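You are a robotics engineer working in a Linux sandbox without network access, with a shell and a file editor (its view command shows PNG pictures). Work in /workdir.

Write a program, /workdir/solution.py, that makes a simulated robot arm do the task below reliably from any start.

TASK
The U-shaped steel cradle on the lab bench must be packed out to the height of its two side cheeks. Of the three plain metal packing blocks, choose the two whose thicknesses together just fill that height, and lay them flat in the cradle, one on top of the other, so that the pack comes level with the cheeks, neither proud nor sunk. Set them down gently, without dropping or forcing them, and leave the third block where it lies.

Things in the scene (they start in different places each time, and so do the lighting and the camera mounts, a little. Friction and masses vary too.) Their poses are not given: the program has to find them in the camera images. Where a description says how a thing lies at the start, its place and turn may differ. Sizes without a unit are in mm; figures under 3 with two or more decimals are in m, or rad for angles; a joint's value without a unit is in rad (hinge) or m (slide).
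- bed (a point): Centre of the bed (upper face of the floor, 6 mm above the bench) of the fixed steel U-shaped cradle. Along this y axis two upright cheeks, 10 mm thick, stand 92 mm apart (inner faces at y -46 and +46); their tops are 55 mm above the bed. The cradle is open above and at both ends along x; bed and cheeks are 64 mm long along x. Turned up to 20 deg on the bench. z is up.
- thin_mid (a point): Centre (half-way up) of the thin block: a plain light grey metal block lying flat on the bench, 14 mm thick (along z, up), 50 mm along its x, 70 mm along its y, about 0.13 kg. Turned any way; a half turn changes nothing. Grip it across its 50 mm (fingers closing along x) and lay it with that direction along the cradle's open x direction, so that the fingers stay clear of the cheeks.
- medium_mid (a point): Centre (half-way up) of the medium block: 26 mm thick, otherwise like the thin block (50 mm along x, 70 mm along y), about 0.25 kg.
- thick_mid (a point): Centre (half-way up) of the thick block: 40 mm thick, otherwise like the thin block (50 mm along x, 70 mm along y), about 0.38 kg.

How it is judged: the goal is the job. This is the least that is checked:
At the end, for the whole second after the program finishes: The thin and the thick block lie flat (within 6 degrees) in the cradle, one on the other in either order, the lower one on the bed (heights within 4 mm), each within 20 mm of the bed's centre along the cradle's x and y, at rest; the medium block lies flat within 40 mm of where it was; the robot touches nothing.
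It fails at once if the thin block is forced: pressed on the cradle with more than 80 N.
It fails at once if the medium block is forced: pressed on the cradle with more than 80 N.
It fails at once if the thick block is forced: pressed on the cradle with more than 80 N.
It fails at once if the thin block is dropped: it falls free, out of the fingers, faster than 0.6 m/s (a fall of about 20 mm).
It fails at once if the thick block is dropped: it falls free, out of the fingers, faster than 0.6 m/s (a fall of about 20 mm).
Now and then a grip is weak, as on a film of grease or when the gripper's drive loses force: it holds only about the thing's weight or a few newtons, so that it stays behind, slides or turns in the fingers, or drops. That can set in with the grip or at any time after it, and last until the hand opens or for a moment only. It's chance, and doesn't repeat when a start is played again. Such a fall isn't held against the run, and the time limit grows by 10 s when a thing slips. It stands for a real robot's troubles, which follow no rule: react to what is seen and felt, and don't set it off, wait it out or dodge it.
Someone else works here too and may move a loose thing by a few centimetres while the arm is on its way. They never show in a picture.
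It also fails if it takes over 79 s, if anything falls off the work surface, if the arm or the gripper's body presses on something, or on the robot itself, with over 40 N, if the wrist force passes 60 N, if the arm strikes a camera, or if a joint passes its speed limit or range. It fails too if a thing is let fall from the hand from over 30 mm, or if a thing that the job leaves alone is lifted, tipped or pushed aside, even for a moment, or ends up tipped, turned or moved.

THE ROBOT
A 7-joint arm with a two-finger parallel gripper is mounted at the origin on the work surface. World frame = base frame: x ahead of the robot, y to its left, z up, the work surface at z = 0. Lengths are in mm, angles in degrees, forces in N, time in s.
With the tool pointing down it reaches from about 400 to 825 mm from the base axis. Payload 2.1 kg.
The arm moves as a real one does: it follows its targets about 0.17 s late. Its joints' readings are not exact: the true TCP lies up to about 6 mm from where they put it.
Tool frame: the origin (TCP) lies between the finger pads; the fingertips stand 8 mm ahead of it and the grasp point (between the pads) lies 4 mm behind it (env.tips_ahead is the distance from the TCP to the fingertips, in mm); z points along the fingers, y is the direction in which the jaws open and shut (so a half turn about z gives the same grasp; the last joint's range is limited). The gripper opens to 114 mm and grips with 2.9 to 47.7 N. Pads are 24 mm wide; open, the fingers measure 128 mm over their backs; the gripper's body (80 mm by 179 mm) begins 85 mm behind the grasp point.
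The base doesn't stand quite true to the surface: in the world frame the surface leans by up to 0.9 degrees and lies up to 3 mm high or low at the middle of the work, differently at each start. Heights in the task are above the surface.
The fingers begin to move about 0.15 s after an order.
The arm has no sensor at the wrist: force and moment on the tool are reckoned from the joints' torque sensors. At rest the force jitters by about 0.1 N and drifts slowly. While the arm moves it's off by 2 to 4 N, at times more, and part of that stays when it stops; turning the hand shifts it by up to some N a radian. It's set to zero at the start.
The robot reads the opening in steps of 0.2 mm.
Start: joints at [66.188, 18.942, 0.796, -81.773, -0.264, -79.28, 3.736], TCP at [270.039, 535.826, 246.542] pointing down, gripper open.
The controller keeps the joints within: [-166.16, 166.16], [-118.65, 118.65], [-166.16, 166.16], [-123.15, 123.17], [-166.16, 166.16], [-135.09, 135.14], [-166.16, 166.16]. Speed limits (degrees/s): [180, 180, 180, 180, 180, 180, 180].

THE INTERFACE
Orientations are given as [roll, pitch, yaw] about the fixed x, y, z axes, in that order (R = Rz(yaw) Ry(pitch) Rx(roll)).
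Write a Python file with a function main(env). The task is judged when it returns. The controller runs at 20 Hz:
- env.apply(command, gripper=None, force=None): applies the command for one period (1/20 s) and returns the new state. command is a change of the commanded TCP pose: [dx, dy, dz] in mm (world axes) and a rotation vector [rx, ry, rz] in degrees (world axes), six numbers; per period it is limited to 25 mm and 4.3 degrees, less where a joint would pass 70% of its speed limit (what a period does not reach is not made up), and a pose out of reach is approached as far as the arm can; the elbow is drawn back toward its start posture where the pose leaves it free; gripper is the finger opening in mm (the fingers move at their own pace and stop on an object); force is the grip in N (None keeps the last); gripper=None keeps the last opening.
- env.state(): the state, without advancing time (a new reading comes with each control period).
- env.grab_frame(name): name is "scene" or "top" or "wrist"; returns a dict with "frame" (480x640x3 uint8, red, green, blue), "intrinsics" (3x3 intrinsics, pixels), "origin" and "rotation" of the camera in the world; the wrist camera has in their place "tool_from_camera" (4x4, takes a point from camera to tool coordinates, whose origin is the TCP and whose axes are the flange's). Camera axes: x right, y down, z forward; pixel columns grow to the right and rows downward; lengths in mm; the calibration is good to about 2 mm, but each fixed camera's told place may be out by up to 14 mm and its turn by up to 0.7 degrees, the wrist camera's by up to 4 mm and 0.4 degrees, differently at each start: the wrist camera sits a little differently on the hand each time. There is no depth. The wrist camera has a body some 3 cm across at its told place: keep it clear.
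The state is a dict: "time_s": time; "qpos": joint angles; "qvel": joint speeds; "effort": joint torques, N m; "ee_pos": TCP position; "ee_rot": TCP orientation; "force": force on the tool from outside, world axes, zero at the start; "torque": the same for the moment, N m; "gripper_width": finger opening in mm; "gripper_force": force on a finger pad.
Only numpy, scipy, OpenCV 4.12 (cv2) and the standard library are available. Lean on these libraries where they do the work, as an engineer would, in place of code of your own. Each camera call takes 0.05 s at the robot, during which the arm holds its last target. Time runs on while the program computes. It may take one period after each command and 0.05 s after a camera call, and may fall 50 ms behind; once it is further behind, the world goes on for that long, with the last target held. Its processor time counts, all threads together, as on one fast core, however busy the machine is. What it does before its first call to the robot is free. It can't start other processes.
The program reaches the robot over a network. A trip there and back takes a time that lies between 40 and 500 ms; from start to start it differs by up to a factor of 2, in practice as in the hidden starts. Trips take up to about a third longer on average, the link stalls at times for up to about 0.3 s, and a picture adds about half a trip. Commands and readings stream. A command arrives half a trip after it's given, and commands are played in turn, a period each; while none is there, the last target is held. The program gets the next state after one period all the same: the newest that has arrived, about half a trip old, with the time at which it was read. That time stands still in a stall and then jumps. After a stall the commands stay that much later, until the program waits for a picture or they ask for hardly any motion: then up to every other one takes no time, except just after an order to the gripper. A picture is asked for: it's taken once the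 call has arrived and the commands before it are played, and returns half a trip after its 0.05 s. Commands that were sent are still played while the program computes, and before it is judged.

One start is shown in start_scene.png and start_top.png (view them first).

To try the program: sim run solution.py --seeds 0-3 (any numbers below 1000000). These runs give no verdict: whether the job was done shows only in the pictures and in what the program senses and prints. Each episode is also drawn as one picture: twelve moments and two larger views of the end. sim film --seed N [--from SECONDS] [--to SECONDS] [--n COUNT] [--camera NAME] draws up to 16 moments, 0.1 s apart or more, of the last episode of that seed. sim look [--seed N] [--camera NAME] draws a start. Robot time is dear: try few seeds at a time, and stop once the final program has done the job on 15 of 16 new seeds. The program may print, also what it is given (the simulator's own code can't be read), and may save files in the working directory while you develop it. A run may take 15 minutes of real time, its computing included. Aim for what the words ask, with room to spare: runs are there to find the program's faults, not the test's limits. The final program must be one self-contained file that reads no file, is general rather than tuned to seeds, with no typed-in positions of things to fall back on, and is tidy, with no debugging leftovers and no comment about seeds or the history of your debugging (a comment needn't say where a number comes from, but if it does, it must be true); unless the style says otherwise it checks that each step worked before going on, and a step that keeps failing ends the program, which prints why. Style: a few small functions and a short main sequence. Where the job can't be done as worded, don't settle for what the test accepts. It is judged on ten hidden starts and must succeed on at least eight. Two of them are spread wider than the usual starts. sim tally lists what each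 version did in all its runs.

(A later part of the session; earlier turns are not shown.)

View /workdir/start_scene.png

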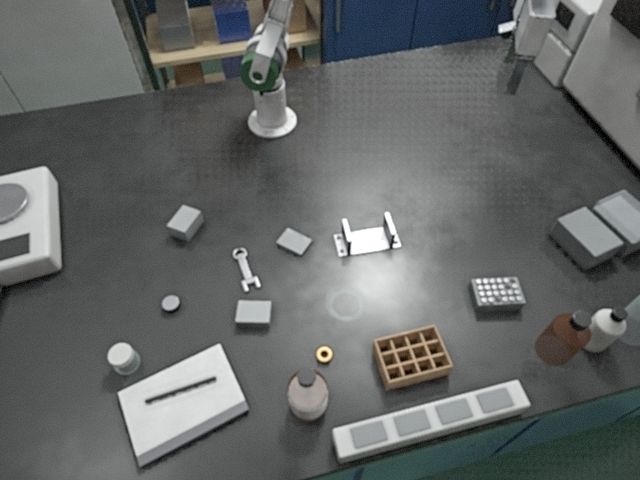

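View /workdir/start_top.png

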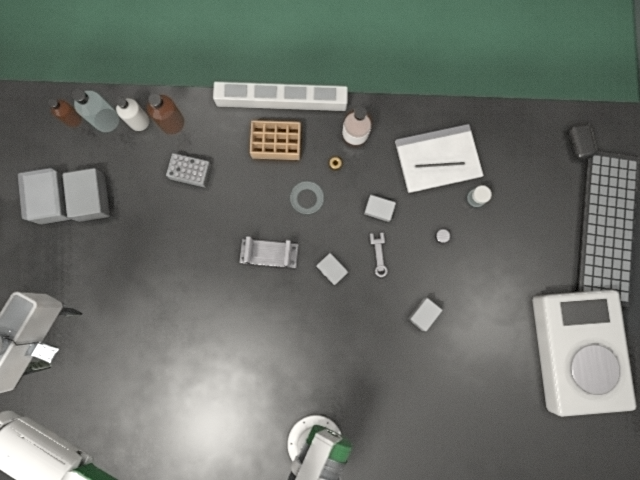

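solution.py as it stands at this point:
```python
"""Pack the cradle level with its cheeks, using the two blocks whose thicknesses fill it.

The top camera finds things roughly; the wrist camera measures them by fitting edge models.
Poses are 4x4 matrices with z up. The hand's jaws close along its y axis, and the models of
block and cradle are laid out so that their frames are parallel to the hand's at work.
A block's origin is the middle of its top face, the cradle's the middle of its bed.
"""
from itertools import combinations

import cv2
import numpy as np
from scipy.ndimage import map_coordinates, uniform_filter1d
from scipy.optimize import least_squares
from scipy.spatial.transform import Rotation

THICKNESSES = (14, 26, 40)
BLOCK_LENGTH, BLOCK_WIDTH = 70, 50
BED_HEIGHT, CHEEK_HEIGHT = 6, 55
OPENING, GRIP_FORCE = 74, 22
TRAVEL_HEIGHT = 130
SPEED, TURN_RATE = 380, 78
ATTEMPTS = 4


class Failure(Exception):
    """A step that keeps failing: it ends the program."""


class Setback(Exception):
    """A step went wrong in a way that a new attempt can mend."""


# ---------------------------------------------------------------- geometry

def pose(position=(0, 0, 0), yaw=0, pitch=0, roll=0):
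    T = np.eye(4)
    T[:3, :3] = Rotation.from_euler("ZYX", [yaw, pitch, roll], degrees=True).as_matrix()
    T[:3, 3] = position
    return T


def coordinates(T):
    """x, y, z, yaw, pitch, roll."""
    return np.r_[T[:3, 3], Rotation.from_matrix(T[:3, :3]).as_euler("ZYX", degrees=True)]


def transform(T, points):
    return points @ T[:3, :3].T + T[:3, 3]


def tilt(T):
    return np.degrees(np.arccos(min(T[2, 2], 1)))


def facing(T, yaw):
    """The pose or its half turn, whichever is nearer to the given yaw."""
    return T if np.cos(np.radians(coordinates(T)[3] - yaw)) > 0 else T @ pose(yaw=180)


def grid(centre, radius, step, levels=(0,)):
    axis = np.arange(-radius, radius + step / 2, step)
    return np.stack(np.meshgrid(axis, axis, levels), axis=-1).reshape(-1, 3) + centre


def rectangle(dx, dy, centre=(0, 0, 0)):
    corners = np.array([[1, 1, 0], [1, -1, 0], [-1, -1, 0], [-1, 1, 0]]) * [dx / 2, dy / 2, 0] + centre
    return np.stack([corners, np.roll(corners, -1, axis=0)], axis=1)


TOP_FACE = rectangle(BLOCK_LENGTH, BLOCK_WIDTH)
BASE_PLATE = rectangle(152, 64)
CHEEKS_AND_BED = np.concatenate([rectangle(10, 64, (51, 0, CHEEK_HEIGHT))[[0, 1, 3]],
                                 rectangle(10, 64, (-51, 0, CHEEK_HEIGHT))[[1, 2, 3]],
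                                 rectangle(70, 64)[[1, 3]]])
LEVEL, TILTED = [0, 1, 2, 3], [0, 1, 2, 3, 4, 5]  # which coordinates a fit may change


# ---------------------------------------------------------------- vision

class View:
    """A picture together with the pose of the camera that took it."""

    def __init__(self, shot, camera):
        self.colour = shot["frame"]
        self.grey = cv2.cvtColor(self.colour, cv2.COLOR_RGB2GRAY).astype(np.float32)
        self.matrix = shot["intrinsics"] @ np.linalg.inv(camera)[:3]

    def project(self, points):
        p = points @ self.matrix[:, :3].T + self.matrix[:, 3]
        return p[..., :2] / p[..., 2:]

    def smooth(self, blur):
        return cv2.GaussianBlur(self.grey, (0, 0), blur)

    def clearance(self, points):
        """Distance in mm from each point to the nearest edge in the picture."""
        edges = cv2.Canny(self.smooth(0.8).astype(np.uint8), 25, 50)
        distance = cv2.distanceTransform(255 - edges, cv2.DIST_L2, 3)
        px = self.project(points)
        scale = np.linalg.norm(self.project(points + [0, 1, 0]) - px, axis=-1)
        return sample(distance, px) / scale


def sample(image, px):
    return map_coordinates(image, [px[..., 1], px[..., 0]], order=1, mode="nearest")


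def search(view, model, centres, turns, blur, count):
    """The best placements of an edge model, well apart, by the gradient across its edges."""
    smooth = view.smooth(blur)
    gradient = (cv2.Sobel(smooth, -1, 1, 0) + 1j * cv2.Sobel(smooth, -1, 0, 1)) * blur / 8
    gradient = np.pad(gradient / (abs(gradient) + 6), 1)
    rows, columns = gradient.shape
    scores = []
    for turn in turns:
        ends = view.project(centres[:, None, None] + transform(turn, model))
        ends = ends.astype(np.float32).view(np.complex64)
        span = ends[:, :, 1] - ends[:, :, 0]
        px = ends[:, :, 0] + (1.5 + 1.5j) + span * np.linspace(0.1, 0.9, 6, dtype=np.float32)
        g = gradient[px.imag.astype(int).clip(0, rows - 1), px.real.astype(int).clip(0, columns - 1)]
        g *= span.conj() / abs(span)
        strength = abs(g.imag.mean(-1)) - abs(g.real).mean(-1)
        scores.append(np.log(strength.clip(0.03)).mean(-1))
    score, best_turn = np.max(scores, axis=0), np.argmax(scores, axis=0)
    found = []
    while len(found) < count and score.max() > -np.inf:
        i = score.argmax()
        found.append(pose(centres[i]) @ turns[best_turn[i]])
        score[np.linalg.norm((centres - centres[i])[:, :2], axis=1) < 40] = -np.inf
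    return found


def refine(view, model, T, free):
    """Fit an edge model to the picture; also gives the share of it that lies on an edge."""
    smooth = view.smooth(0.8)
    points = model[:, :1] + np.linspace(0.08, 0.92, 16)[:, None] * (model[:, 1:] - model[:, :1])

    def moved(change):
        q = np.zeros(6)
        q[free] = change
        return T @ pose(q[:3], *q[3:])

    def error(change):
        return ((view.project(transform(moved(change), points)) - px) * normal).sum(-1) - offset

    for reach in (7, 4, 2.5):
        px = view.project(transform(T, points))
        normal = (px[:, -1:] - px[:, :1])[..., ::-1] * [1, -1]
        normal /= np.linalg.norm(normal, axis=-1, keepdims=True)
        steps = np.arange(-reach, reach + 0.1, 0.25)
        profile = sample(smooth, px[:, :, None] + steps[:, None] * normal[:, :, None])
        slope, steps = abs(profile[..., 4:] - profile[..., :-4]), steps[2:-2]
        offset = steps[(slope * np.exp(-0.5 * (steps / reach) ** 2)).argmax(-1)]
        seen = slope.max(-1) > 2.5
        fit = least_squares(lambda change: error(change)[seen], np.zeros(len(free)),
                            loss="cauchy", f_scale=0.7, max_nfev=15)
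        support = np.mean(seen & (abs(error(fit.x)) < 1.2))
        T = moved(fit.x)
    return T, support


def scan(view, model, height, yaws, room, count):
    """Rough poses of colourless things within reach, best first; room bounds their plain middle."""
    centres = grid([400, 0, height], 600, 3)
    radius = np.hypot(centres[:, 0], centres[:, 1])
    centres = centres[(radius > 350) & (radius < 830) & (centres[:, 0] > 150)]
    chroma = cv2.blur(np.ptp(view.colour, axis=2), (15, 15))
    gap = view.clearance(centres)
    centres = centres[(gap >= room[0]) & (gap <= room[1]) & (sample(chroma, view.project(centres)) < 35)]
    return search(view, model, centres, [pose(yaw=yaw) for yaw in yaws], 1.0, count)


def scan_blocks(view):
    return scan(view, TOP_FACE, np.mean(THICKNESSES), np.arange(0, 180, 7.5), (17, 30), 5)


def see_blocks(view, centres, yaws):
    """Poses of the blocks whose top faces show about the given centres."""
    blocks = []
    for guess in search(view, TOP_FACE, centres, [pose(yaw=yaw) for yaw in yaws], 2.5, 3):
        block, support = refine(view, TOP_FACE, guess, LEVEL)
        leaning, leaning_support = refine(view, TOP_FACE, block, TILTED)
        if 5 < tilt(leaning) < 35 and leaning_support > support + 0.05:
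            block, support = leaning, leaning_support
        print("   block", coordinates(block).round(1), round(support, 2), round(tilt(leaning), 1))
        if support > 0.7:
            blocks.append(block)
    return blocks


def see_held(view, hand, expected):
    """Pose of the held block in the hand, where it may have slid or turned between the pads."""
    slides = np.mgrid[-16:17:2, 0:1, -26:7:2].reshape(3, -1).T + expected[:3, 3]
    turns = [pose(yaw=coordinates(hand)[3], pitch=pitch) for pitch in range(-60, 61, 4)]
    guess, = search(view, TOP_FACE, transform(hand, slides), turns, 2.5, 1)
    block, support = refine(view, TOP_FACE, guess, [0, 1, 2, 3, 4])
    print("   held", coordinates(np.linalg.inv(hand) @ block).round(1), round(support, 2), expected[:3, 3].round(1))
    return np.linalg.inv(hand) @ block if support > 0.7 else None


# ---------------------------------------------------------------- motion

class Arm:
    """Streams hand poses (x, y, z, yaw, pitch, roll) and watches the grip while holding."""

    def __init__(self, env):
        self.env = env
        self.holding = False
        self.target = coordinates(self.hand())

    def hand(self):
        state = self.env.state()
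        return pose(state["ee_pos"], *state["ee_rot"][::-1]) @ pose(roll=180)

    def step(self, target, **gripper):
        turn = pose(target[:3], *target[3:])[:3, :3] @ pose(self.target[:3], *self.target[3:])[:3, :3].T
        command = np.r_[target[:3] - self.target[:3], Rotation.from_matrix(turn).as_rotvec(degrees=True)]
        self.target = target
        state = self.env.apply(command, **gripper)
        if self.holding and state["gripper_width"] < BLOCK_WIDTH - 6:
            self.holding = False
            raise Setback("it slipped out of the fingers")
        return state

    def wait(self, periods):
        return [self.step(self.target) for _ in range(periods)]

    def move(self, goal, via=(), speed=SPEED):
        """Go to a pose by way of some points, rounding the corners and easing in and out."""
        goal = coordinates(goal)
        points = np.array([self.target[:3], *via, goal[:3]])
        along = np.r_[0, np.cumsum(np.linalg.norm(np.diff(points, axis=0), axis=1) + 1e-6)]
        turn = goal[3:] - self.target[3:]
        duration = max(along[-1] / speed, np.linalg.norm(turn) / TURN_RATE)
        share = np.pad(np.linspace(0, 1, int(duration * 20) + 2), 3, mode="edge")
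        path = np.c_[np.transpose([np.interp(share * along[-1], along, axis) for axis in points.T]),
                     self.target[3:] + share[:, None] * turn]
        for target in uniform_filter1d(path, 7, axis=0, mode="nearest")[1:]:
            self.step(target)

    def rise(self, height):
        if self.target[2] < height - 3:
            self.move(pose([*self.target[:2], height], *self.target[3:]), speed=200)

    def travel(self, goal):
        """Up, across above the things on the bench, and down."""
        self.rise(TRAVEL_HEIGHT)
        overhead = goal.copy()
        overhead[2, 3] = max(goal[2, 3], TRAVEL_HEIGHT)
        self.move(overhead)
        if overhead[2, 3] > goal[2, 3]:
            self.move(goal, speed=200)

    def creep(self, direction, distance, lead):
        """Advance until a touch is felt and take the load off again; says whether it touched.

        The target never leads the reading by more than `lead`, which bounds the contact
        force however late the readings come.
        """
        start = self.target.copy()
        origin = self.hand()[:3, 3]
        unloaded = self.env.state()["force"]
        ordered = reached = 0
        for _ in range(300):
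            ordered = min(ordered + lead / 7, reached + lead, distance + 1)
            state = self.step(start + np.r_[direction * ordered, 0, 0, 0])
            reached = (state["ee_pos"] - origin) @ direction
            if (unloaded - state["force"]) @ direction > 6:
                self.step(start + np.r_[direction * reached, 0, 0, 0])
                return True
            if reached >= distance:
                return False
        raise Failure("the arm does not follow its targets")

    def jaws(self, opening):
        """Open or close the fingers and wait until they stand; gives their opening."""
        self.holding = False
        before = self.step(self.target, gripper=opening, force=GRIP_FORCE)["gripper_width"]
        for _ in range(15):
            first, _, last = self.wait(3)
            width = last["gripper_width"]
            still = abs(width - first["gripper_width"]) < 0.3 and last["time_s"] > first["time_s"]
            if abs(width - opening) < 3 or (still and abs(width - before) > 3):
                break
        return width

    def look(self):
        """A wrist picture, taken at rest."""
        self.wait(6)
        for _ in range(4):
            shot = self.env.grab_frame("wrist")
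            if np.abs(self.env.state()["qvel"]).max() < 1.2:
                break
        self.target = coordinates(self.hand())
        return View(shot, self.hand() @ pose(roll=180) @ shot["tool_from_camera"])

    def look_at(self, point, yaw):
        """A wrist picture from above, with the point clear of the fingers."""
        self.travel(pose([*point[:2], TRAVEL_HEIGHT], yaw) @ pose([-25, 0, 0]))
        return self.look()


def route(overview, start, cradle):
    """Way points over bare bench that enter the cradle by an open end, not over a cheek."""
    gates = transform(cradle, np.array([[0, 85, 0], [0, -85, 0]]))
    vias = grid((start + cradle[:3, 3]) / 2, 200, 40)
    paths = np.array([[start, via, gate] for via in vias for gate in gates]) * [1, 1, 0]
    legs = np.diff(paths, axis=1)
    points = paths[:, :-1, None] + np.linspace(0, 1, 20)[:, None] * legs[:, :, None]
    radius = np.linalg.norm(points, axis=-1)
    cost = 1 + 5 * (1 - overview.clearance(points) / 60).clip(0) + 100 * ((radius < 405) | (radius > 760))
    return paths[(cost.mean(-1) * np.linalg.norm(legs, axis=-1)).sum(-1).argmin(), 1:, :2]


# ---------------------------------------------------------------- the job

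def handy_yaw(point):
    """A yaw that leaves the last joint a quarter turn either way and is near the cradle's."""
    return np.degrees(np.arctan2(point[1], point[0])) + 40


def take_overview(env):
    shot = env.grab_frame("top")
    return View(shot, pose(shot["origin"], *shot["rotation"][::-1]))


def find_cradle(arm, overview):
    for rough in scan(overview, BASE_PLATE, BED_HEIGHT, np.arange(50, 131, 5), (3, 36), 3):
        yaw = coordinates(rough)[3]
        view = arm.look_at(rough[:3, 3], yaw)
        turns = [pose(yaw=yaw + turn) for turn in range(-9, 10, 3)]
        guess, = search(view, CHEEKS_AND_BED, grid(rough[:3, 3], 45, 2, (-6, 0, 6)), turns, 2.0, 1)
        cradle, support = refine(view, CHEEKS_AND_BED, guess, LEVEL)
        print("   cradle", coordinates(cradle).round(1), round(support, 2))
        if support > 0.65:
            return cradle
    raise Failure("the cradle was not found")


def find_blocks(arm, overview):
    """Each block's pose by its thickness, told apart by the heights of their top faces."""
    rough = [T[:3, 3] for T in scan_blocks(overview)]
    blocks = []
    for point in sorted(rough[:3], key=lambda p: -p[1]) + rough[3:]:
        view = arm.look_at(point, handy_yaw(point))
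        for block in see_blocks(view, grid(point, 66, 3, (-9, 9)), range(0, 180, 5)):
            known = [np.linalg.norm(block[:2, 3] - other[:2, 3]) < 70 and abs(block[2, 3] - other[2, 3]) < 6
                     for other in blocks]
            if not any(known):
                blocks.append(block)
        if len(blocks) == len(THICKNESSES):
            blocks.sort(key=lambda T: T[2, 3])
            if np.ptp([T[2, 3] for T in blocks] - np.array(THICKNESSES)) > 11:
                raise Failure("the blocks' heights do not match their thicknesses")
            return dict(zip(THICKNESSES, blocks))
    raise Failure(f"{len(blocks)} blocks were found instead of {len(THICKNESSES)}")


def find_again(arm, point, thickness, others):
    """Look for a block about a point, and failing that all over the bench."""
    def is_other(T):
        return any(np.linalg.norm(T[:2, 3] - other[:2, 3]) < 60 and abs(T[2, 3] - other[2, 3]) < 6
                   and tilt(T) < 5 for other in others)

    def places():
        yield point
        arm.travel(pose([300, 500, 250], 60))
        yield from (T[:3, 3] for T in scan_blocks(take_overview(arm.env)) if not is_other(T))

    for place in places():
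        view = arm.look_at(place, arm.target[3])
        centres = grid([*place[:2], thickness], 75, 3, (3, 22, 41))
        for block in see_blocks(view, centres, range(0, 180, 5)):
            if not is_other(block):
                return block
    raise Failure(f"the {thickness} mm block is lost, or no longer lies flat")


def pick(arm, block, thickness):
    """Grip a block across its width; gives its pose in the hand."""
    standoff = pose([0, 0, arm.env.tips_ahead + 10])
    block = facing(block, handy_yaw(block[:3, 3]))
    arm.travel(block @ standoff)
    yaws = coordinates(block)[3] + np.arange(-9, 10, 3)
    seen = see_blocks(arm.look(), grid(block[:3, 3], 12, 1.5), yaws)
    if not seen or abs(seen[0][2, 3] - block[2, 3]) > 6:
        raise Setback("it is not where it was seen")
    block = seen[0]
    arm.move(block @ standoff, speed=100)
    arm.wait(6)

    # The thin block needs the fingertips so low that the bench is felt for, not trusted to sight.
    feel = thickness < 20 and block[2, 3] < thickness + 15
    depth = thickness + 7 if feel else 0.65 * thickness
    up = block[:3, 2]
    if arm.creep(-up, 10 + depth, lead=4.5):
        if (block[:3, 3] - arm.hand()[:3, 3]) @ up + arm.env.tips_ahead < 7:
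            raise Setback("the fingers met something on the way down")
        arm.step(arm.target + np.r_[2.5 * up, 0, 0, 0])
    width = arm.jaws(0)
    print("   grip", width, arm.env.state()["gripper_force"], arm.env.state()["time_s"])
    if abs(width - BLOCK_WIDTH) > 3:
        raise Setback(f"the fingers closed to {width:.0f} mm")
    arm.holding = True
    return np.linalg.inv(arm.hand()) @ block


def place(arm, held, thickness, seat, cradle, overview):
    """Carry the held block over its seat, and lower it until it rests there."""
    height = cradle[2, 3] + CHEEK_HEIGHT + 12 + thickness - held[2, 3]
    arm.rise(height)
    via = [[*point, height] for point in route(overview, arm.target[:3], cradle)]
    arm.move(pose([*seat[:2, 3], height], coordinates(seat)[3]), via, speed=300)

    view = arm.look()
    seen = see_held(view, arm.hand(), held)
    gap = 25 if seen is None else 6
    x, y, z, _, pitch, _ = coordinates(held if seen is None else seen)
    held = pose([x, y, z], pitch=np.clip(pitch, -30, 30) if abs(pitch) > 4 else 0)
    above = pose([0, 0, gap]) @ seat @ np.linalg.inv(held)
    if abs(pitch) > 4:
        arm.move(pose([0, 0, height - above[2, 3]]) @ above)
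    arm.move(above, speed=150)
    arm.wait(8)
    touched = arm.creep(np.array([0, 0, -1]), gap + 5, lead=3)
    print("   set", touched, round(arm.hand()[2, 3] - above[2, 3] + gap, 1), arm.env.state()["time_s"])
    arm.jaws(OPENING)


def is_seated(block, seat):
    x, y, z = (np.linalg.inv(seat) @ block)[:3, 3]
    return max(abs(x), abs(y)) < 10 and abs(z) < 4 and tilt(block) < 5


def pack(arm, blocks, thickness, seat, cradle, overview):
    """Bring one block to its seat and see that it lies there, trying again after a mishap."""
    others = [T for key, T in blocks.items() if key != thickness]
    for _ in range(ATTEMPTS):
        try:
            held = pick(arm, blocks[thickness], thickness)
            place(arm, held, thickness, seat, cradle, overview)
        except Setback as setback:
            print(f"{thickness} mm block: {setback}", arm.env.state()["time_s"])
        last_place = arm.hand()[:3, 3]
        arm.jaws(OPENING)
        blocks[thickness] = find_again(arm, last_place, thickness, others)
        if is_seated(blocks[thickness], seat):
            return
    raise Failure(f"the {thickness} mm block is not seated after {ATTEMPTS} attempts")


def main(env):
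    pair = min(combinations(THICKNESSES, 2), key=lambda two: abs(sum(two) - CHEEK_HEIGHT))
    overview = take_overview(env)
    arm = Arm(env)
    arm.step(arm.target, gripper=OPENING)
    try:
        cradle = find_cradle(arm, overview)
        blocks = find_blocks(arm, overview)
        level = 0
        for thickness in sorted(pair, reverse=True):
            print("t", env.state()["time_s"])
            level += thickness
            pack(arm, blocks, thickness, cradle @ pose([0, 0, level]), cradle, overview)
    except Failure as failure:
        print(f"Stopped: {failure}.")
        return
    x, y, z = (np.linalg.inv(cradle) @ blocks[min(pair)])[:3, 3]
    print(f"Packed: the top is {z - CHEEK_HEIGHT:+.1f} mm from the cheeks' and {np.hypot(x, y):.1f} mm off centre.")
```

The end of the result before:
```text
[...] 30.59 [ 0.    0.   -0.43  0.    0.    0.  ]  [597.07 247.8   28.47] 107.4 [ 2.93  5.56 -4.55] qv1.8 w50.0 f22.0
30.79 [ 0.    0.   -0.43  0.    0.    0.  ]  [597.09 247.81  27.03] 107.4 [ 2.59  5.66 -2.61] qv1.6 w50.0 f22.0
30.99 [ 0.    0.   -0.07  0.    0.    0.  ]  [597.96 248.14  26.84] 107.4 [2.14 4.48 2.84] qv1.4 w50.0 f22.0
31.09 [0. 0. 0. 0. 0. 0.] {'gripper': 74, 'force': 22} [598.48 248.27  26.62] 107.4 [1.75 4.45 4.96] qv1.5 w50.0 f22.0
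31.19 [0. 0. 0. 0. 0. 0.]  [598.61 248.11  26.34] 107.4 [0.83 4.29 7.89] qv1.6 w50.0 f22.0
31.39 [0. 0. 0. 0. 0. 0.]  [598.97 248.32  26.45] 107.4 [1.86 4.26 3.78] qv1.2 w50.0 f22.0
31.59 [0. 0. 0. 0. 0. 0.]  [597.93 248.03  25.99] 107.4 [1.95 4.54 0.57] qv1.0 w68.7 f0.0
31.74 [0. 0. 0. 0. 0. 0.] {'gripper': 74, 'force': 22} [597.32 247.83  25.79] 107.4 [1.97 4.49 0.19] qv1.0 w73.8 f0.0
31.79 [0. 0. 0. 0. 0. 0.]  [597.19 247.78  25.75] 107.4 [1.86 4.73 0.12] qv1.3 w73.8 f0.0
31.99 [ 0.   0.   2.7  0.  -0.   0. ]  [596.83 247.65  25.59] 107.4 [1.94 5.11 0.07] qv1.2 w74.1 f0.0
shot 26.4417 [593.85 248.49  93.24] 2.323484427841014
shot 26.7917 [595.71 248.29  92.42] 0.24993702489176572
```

```bash
cd /workdir; python3 -c "
import pickle,cv2,numpy as np
A,_=pickle.load(open('data/r_35822.pkl','rb'));B,_=pickle.load(open('data/r_36193.pkl','rb'))
I=[cv2.resize(s['frame'][100:300,250:430,::-1],None,fx=3,fy=3,interpolation=cv2.INTER_NEAREST) for s in (A[3],A[13],A[21],B[13],B[19],B[17])]
cv2.imwrite('m.png',np.vstack([np.hstack(I[:3]),np.hstack(I[3:])]))"
```

View /workdir/m.png

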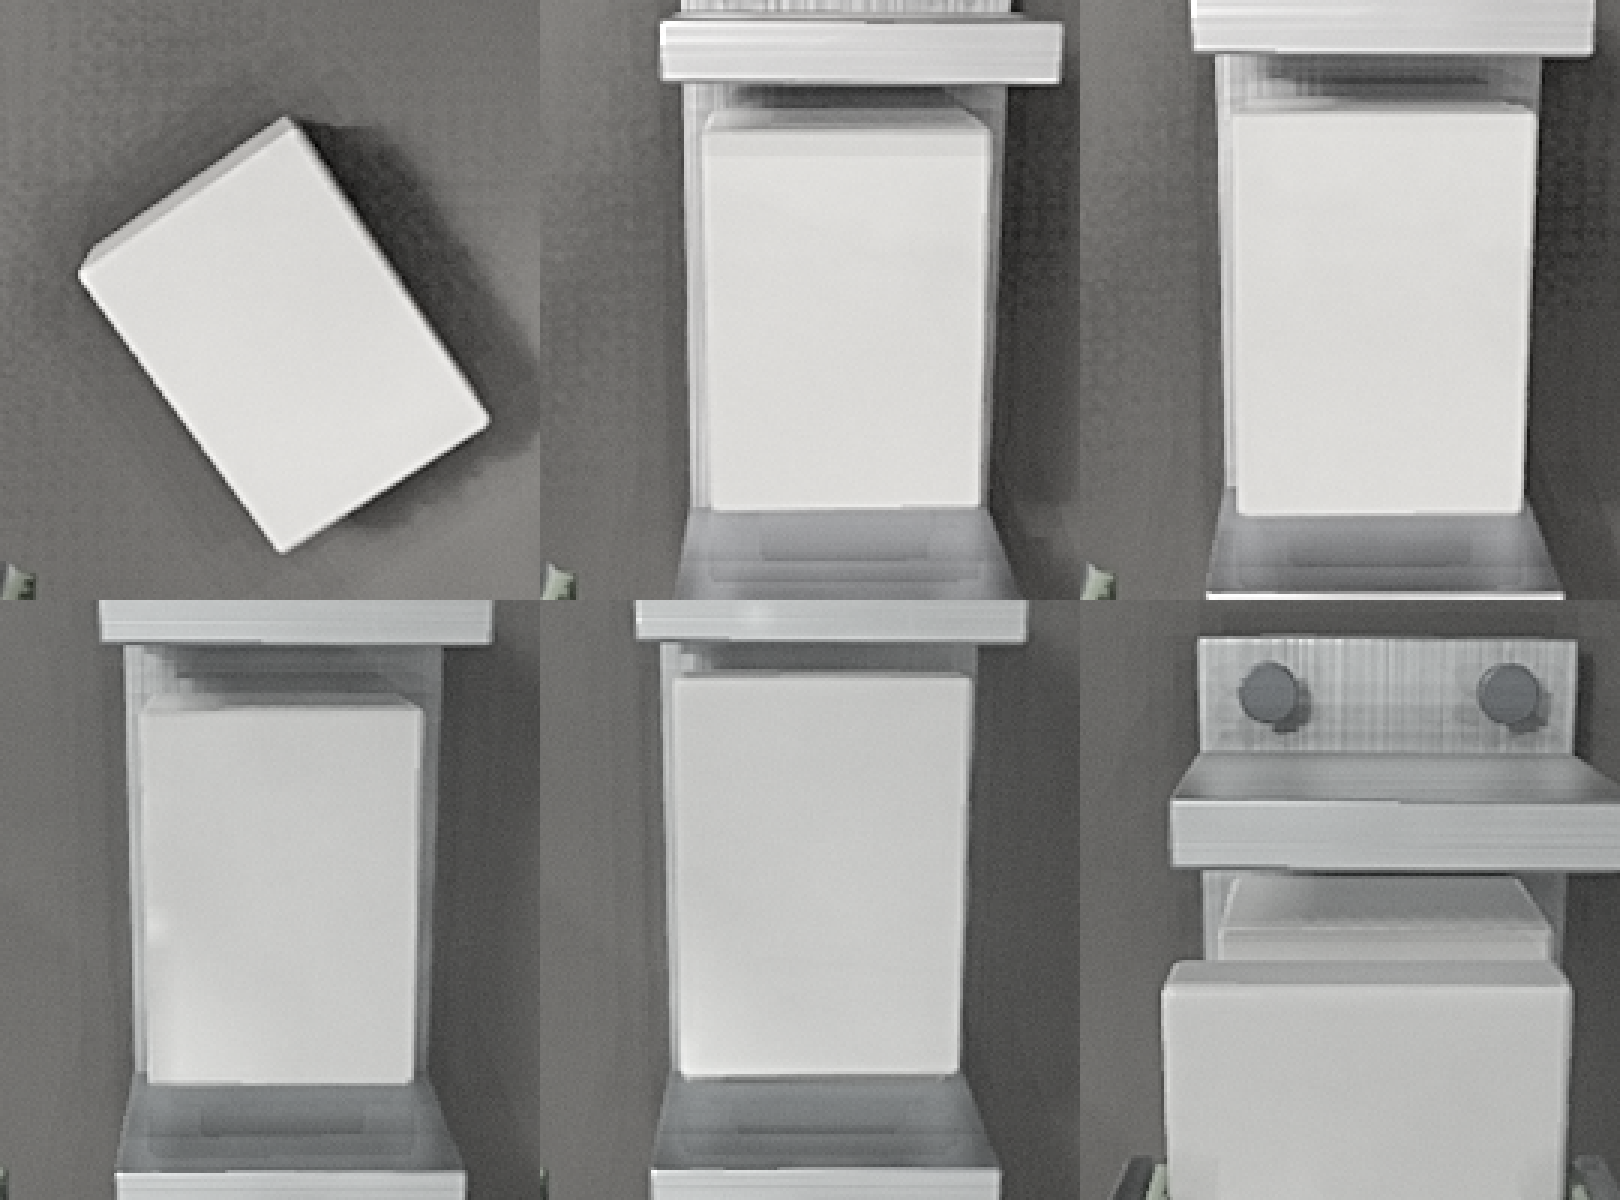

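```bash
cd /workdir; python3 - <<'E'
import re
s=open('solution.py').read()
a=s.index('def refine(');b=s.index('def scan(')
s=s[:a]+'''def edge_offsets(image, px, normal, reach, plain):
    """How far along its outward normal each point lies from an edge, and whether there is one.

    A plain face ends at the first edge on the way out, however faint; otherwise the strongest counts.
    """
    steps = np.arange(-reach - 2.5, reach + 2.6, 0.25)
    profile = sample(image, px[:, :, None] + steps[:, None] * normal[:, :, None])
    slope, steps = abs(profile[..., 4:] - profile[..., :-4]), steps[2:-2]
    peaks = (slope == maximum_filter1d(slope, 17)) & (slope > 3) & (abs(steps) <= reach)
    merit = peaks if plain else peaks * slope * np.exp(-0.5 * (steps / reach) ** 2)
    return steps[merit.argmax(-1)], peaks.any(-1)


def refine(view, model, T, free):
    """Fit an edge model to the picture; also gives the share of it that lies on an edge."""
    smooth = view.smooth(0.8)
    points = model[:, :1] + np.linspace(0.08, 0.92, 16)[:, None] * (model[:, 1:] - model[:, :1])

    def moved(change):
        q = np.zeros(6)
        q[free] = change
        return T @ pose(q[:3], *q[3:])

    def error(change):
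        return ((view.project(transform(moved(change), points)) - px) * normal).sum(-1) - offset

    for reach in (10, 6, 3):
        px = view.project(transform(T, points))
        normal = (px[:, -1:] - px[:, :1])[..., ::-1] * [1, -1]
        normal /= np.linalg.norm(normal, axis=-1, keepdims=True)
        offset, seen = edge_offsets(smooth, px, normal, reach, plain=model is TOP_FACE)
        fit = least_squares(lambda change: (error(change) * seen).ravel(), np.zeros(len(free)),
                            loss="cauchy", f_scale=reach / 4, max_nfev=15)
        support = np.mean(seen & (abs(error(fit.x)) < 1.2))
        T = moved(fit.x)
    return T, support


'''+s[b:]
s=s.replace('import map_coordinates,','import map_coordinates, maximum_filter1d,')
open('solution.py','w').write(s)
E
cat > t4.py <<'E'
from solution import *
import pickle,time
np.set_printoptions(precision=1,suppress=True,linewidth=200)
for f,held,cr in (('35822',(10,11,12,15,19,20,23),8.4),('36193',(10,11,16,17,21,22,27),2.4)):
  S,_=pickle.load(open(f'data/r_{f}.pkl','rb'))
  for i,s in enumerate(S):
    if i==0: continue
    st=s['state'];H=pose(st['ee_pos'],*st['ee_rot'][::-1]);v=View(s,H@s['tool_from_camera']);H=H@pose(roll=180)
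    if i==1:
        p=transform(H,np.array([25,0,0]));p[2]=6
        g,=search(v,CHEEKS_AND_BED,grid(p,45,2,(-6,0,6)),[pose(yaw=coordinates(H)[3]+t) for t in range(-9,10,3)],2,1)
        T,su=refine(v,CHEEKS_AND_BED,g,LEVEL);print('cradle',coordinates(T),su);continue
    if i in held:
        for z in (18,2):
            T,su=refine(v,TOP_FACE,H@pose([0,0,z]),[0,1,2,3,4]);print(i,'held',z,coordinates(np.linalg.inv(H)@T),round(su,2))
        continue
    p=H[:3,3].copy();p[2]=14
    g=search(v,TOP_FACE,grid(p,60,3,(3,22,41)),[pose(yaw=y) for y in range(0,180,5)],2.5,1)[0]
    T,su=refine(v,TOP_FACE,g,LEVEL);T2,su2=refine(v,TOP_FACE,T,TILTED);print(i,coordinates(g)[:4],coordinates(T)[:4],round(su,2),'|',round(tilt(T2),1),round(su2,2))
E
python3 t4.py
```

```text
cradle [503.8 272.5   8.3  70.    0.    0. ] 0.9921875
2 [494.9   7.   36.   75. ] [494.2   3.3  28.4  75.2] 0.98 | 2.4 0.98
3 [495.2   4.2  36.   75. ] [493.1   1.5  28.5  75. ] 0.98 | 2.7 0.98
4 [ 590.9 -105.4   17.    50. ] [ 589.5 -106.8   14.    48.1] 1.0 | 0.8 1.0
5 [ 588.  -108.5   17.    50. ] [ 588.9 -108.5   14.7   47.8] 1.0 | 1.6 1.0
6 [ 495.7 -399.5   36.     0. ] [ 496.  -400.4   38.3    0.7] 1.0 | 0.9 1.0
7 [ 492.7 -402.7   36.     0. ] [ 494.2 -402.    39.2    0.7] 1.0 | 2.6 1.0
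8 [ 493.2 -402.6   36.     0. ] [ 495.  -401.6   38.9    0.7] 1.0 | 2.2 1.0
9 [ 493.1 -402.4   36.     0. ] [ 495.  -401.7   39.9    0.5] 0.94 | 0.6 0.92
10 held 18 [-0.2 -0.8 17.2  0.2  0.6 -0. ] 0.92
10 held 2 [ 3.9  1.  -0.2  0.9  9.2 -0. ] 0.42
11 held 18 [-0.3 -0.9 17.1  0.2  0.7 -0. ] 0.92
11 held 2 [ 3.5  1.3 -3.3  2.3 15.9  0.2] 0.47
12 held 18 [-0.2 -0.8 17.3  0.2  0.5 -0. ] 0.92
12 held 2 [ 3.6  1.2 -1.3  0.8 11.5 -0.2] 0.45
13 [502.8 277.   55.   70. ] [503.7 273.7  48.   70.7] 0.98 | 10.3 0.94
14 [502.7 276.8  55.   70. ] [504.3 269.8  42.2  70.4] 0.75 | 9.4 0.77
15 held 18 [-2.4 -0.8  7.7  0.2  0.   0. ] 0.88
15 held 2 [-1.8 -0.9  6.7  0.6 -3.7 -0.2] 0.69
16 [502.2 276.9  55.   70. ] [503.8 274.5  48.5  70.4] 0.86 | 5.8 0.83
17 [501.8 274.3  55.   70. ] [502.6 269.3  39.5  70.5] 0.75 | 6.0 0.94
18 [ 591.8 -106.4   17.    50. ] [ 590.3 -109.2   14.3   48.1] 1.0 | 0.6 1.0
19 held 18 [-510.1   -1.4   -9.5   -0.4    2.     0. ] 0.0
19 held 2 [ 0.9 -0.8  2.8 -0.2  0.3 -0. ] 0.89
20 held 18 [-510.7   -1.4   -9.3   -0.4    2.5   -0. ] 0.0
20 held 2 [ 1.  -0.8  3.  -0.2  0.2 -0. ] 0.88
21 [502.7 272.8  55.   70. ] [503.9 273.6  62.2  69.8] 1.0 | 2.8 1.0
22 [502.9 272.9  55.   70. ] [504.4 273.7  62.2  69.8] 0.77 | 3.7 0.97
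23 held 18 [-53.   -2.4 -13.    3.6 -28.1  -0.3] 0.14
23 held 2 [-1.4 -0.8 -0.3 -0.1  0.1 -0. ] 0.89
24 [504.1 273.   55.   70. ] [505.2 274.2  62.   70. ] 0.97 | 1.9 0.97
cradle [595.9 247.5   2.3 107.4   0.    0. ] 0.7734375
2 [526.8 -33.7  17.    0. ] [526.8 -35.3  11.9   0.3] 0.97 | 2.0 0.97
3 [526.6 -33.5  17.    0. ] [526.9 -36.2  11.7   0.2] 1.0 | 1.8 0.98
4 [ 675.7 -112.4   36.   160. ] [ 675.6 -112.9   37.1  161.5] 1.0 | 2.4 1.0
5 [ 674.9 -112.1   36.   160. ] [ 674.6 -113.4   37.4  161.5] 1.0 | 2.1 1.0
6 [ 448.9 -237.5   17.   105. ] [ 451.  -235.3   26.2  105.8] 1.0 | 1.5 1.0
7 [ 448.7 -237.4   17.   105. ] [ 451.4 -235.6   26.5  105.8] 1.0 | 0.7 1.0
8 [ 677.3 -111.1   36.   160. ] [ 677.4 -110.1   36.2  161.6] 0.98 | 0.5 0.98
9 [ 677.2 -111.1   36.   160. ] [ 677.4 -110.    37.3  161.6] 0.91 | 0.2 0.95
10 held 18 [ 0.6  3.2 17.7  0.   1.5 -0. ] 0.94
10 held 2 [-0.6 -0.7 -3.5 -0.6  0.7  0. ] 0.33
11 held 18 [ 0.5  3.2 17.6 -0.   1.4 -0. ] 0.92
11 held 2 [-6.  -0.7 -2.9 -0.7  2.4  0.2] 0.58
12 [593.2 251.7  55.  110. ] [595.2 249.3  42.3 107.9] 0.97 | 0.9 0.97
13 [593.3 251.3  55.  105. ] [595.5 248.4  43.  107.8] 0.97 | 1.1 0.97
14 [530.1 -33.7  17.    0. ] [528.5 -33.4  12.4   0. ] 0.97 | 1.5 0.98
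15 [529.9 -33.7  17.    0. ] [528.6 -33.2  12.7   0. ] 1.0 | 0.8 0.98
16 held 18 [ 1.3  2.2  9.9  2.  15.9 -0. ] 0.39
16 held 2 [ 0.4  3.2  2.6  0.1  1.5 -0. ] 0.98
17 held 18 [-0.8  0.4 -0.8  4.1  2.5 -0. ] 0.41
17 held 2 [ 0.4  3.1  2.5 -0.   1.1 -0. ] 0.97
18 [596.9 251.3  55.  110. ] [596.3 251.7  58.2 107.3] 0.91 | 4.0 0.91
19 [594.7 253.5  55.  110. ] [594.8 253.5  55.1 107.4] 0.78 | 6.7 0.84
20 [594.8 252.3  55.  105. ] [594.5 253.6  55.8 107.5] 0.83 | 2.9 1.0
21 held 18 [ 1.1  1.6 11.   0.2 -0.9 -0. ] 0.52
21 held 2 [-2.5  3.1 -0.6  0.1  0.2 -0. ] 0.88
22 held 18 [ 1.3  1.7 10.9  0.  -2.1  0. ] 0.78
22 held 2 [-2.5  3.1 -0.5  0.2  0.3 -0. ] 0.92
23 [597.9 246.4  55.  110. ] [598.  247.6  56.2 107.4] 0.92 | 3.1 0.92
24 [595.3 250.9  55.  110. ] [595.9 250.3  56.3 107.6] 1.0 | 1.4 1.0
25 [595.6 250.9  55.  110. ] [596.8 249.7  56.  107.5] 0.97 | 2.4 0.95
26 [596.  248.5  55.  105. ] [596.3 250.   56.7 107.4] 0.97 | 0.5 0.97
27 held 18 [-3061.3     3.9   -23.     19.9     6.8     0. ] 0.0
27 held 2 [-0.8  3.1  0.2  0.3  0.2 -0. ] 0.86
```

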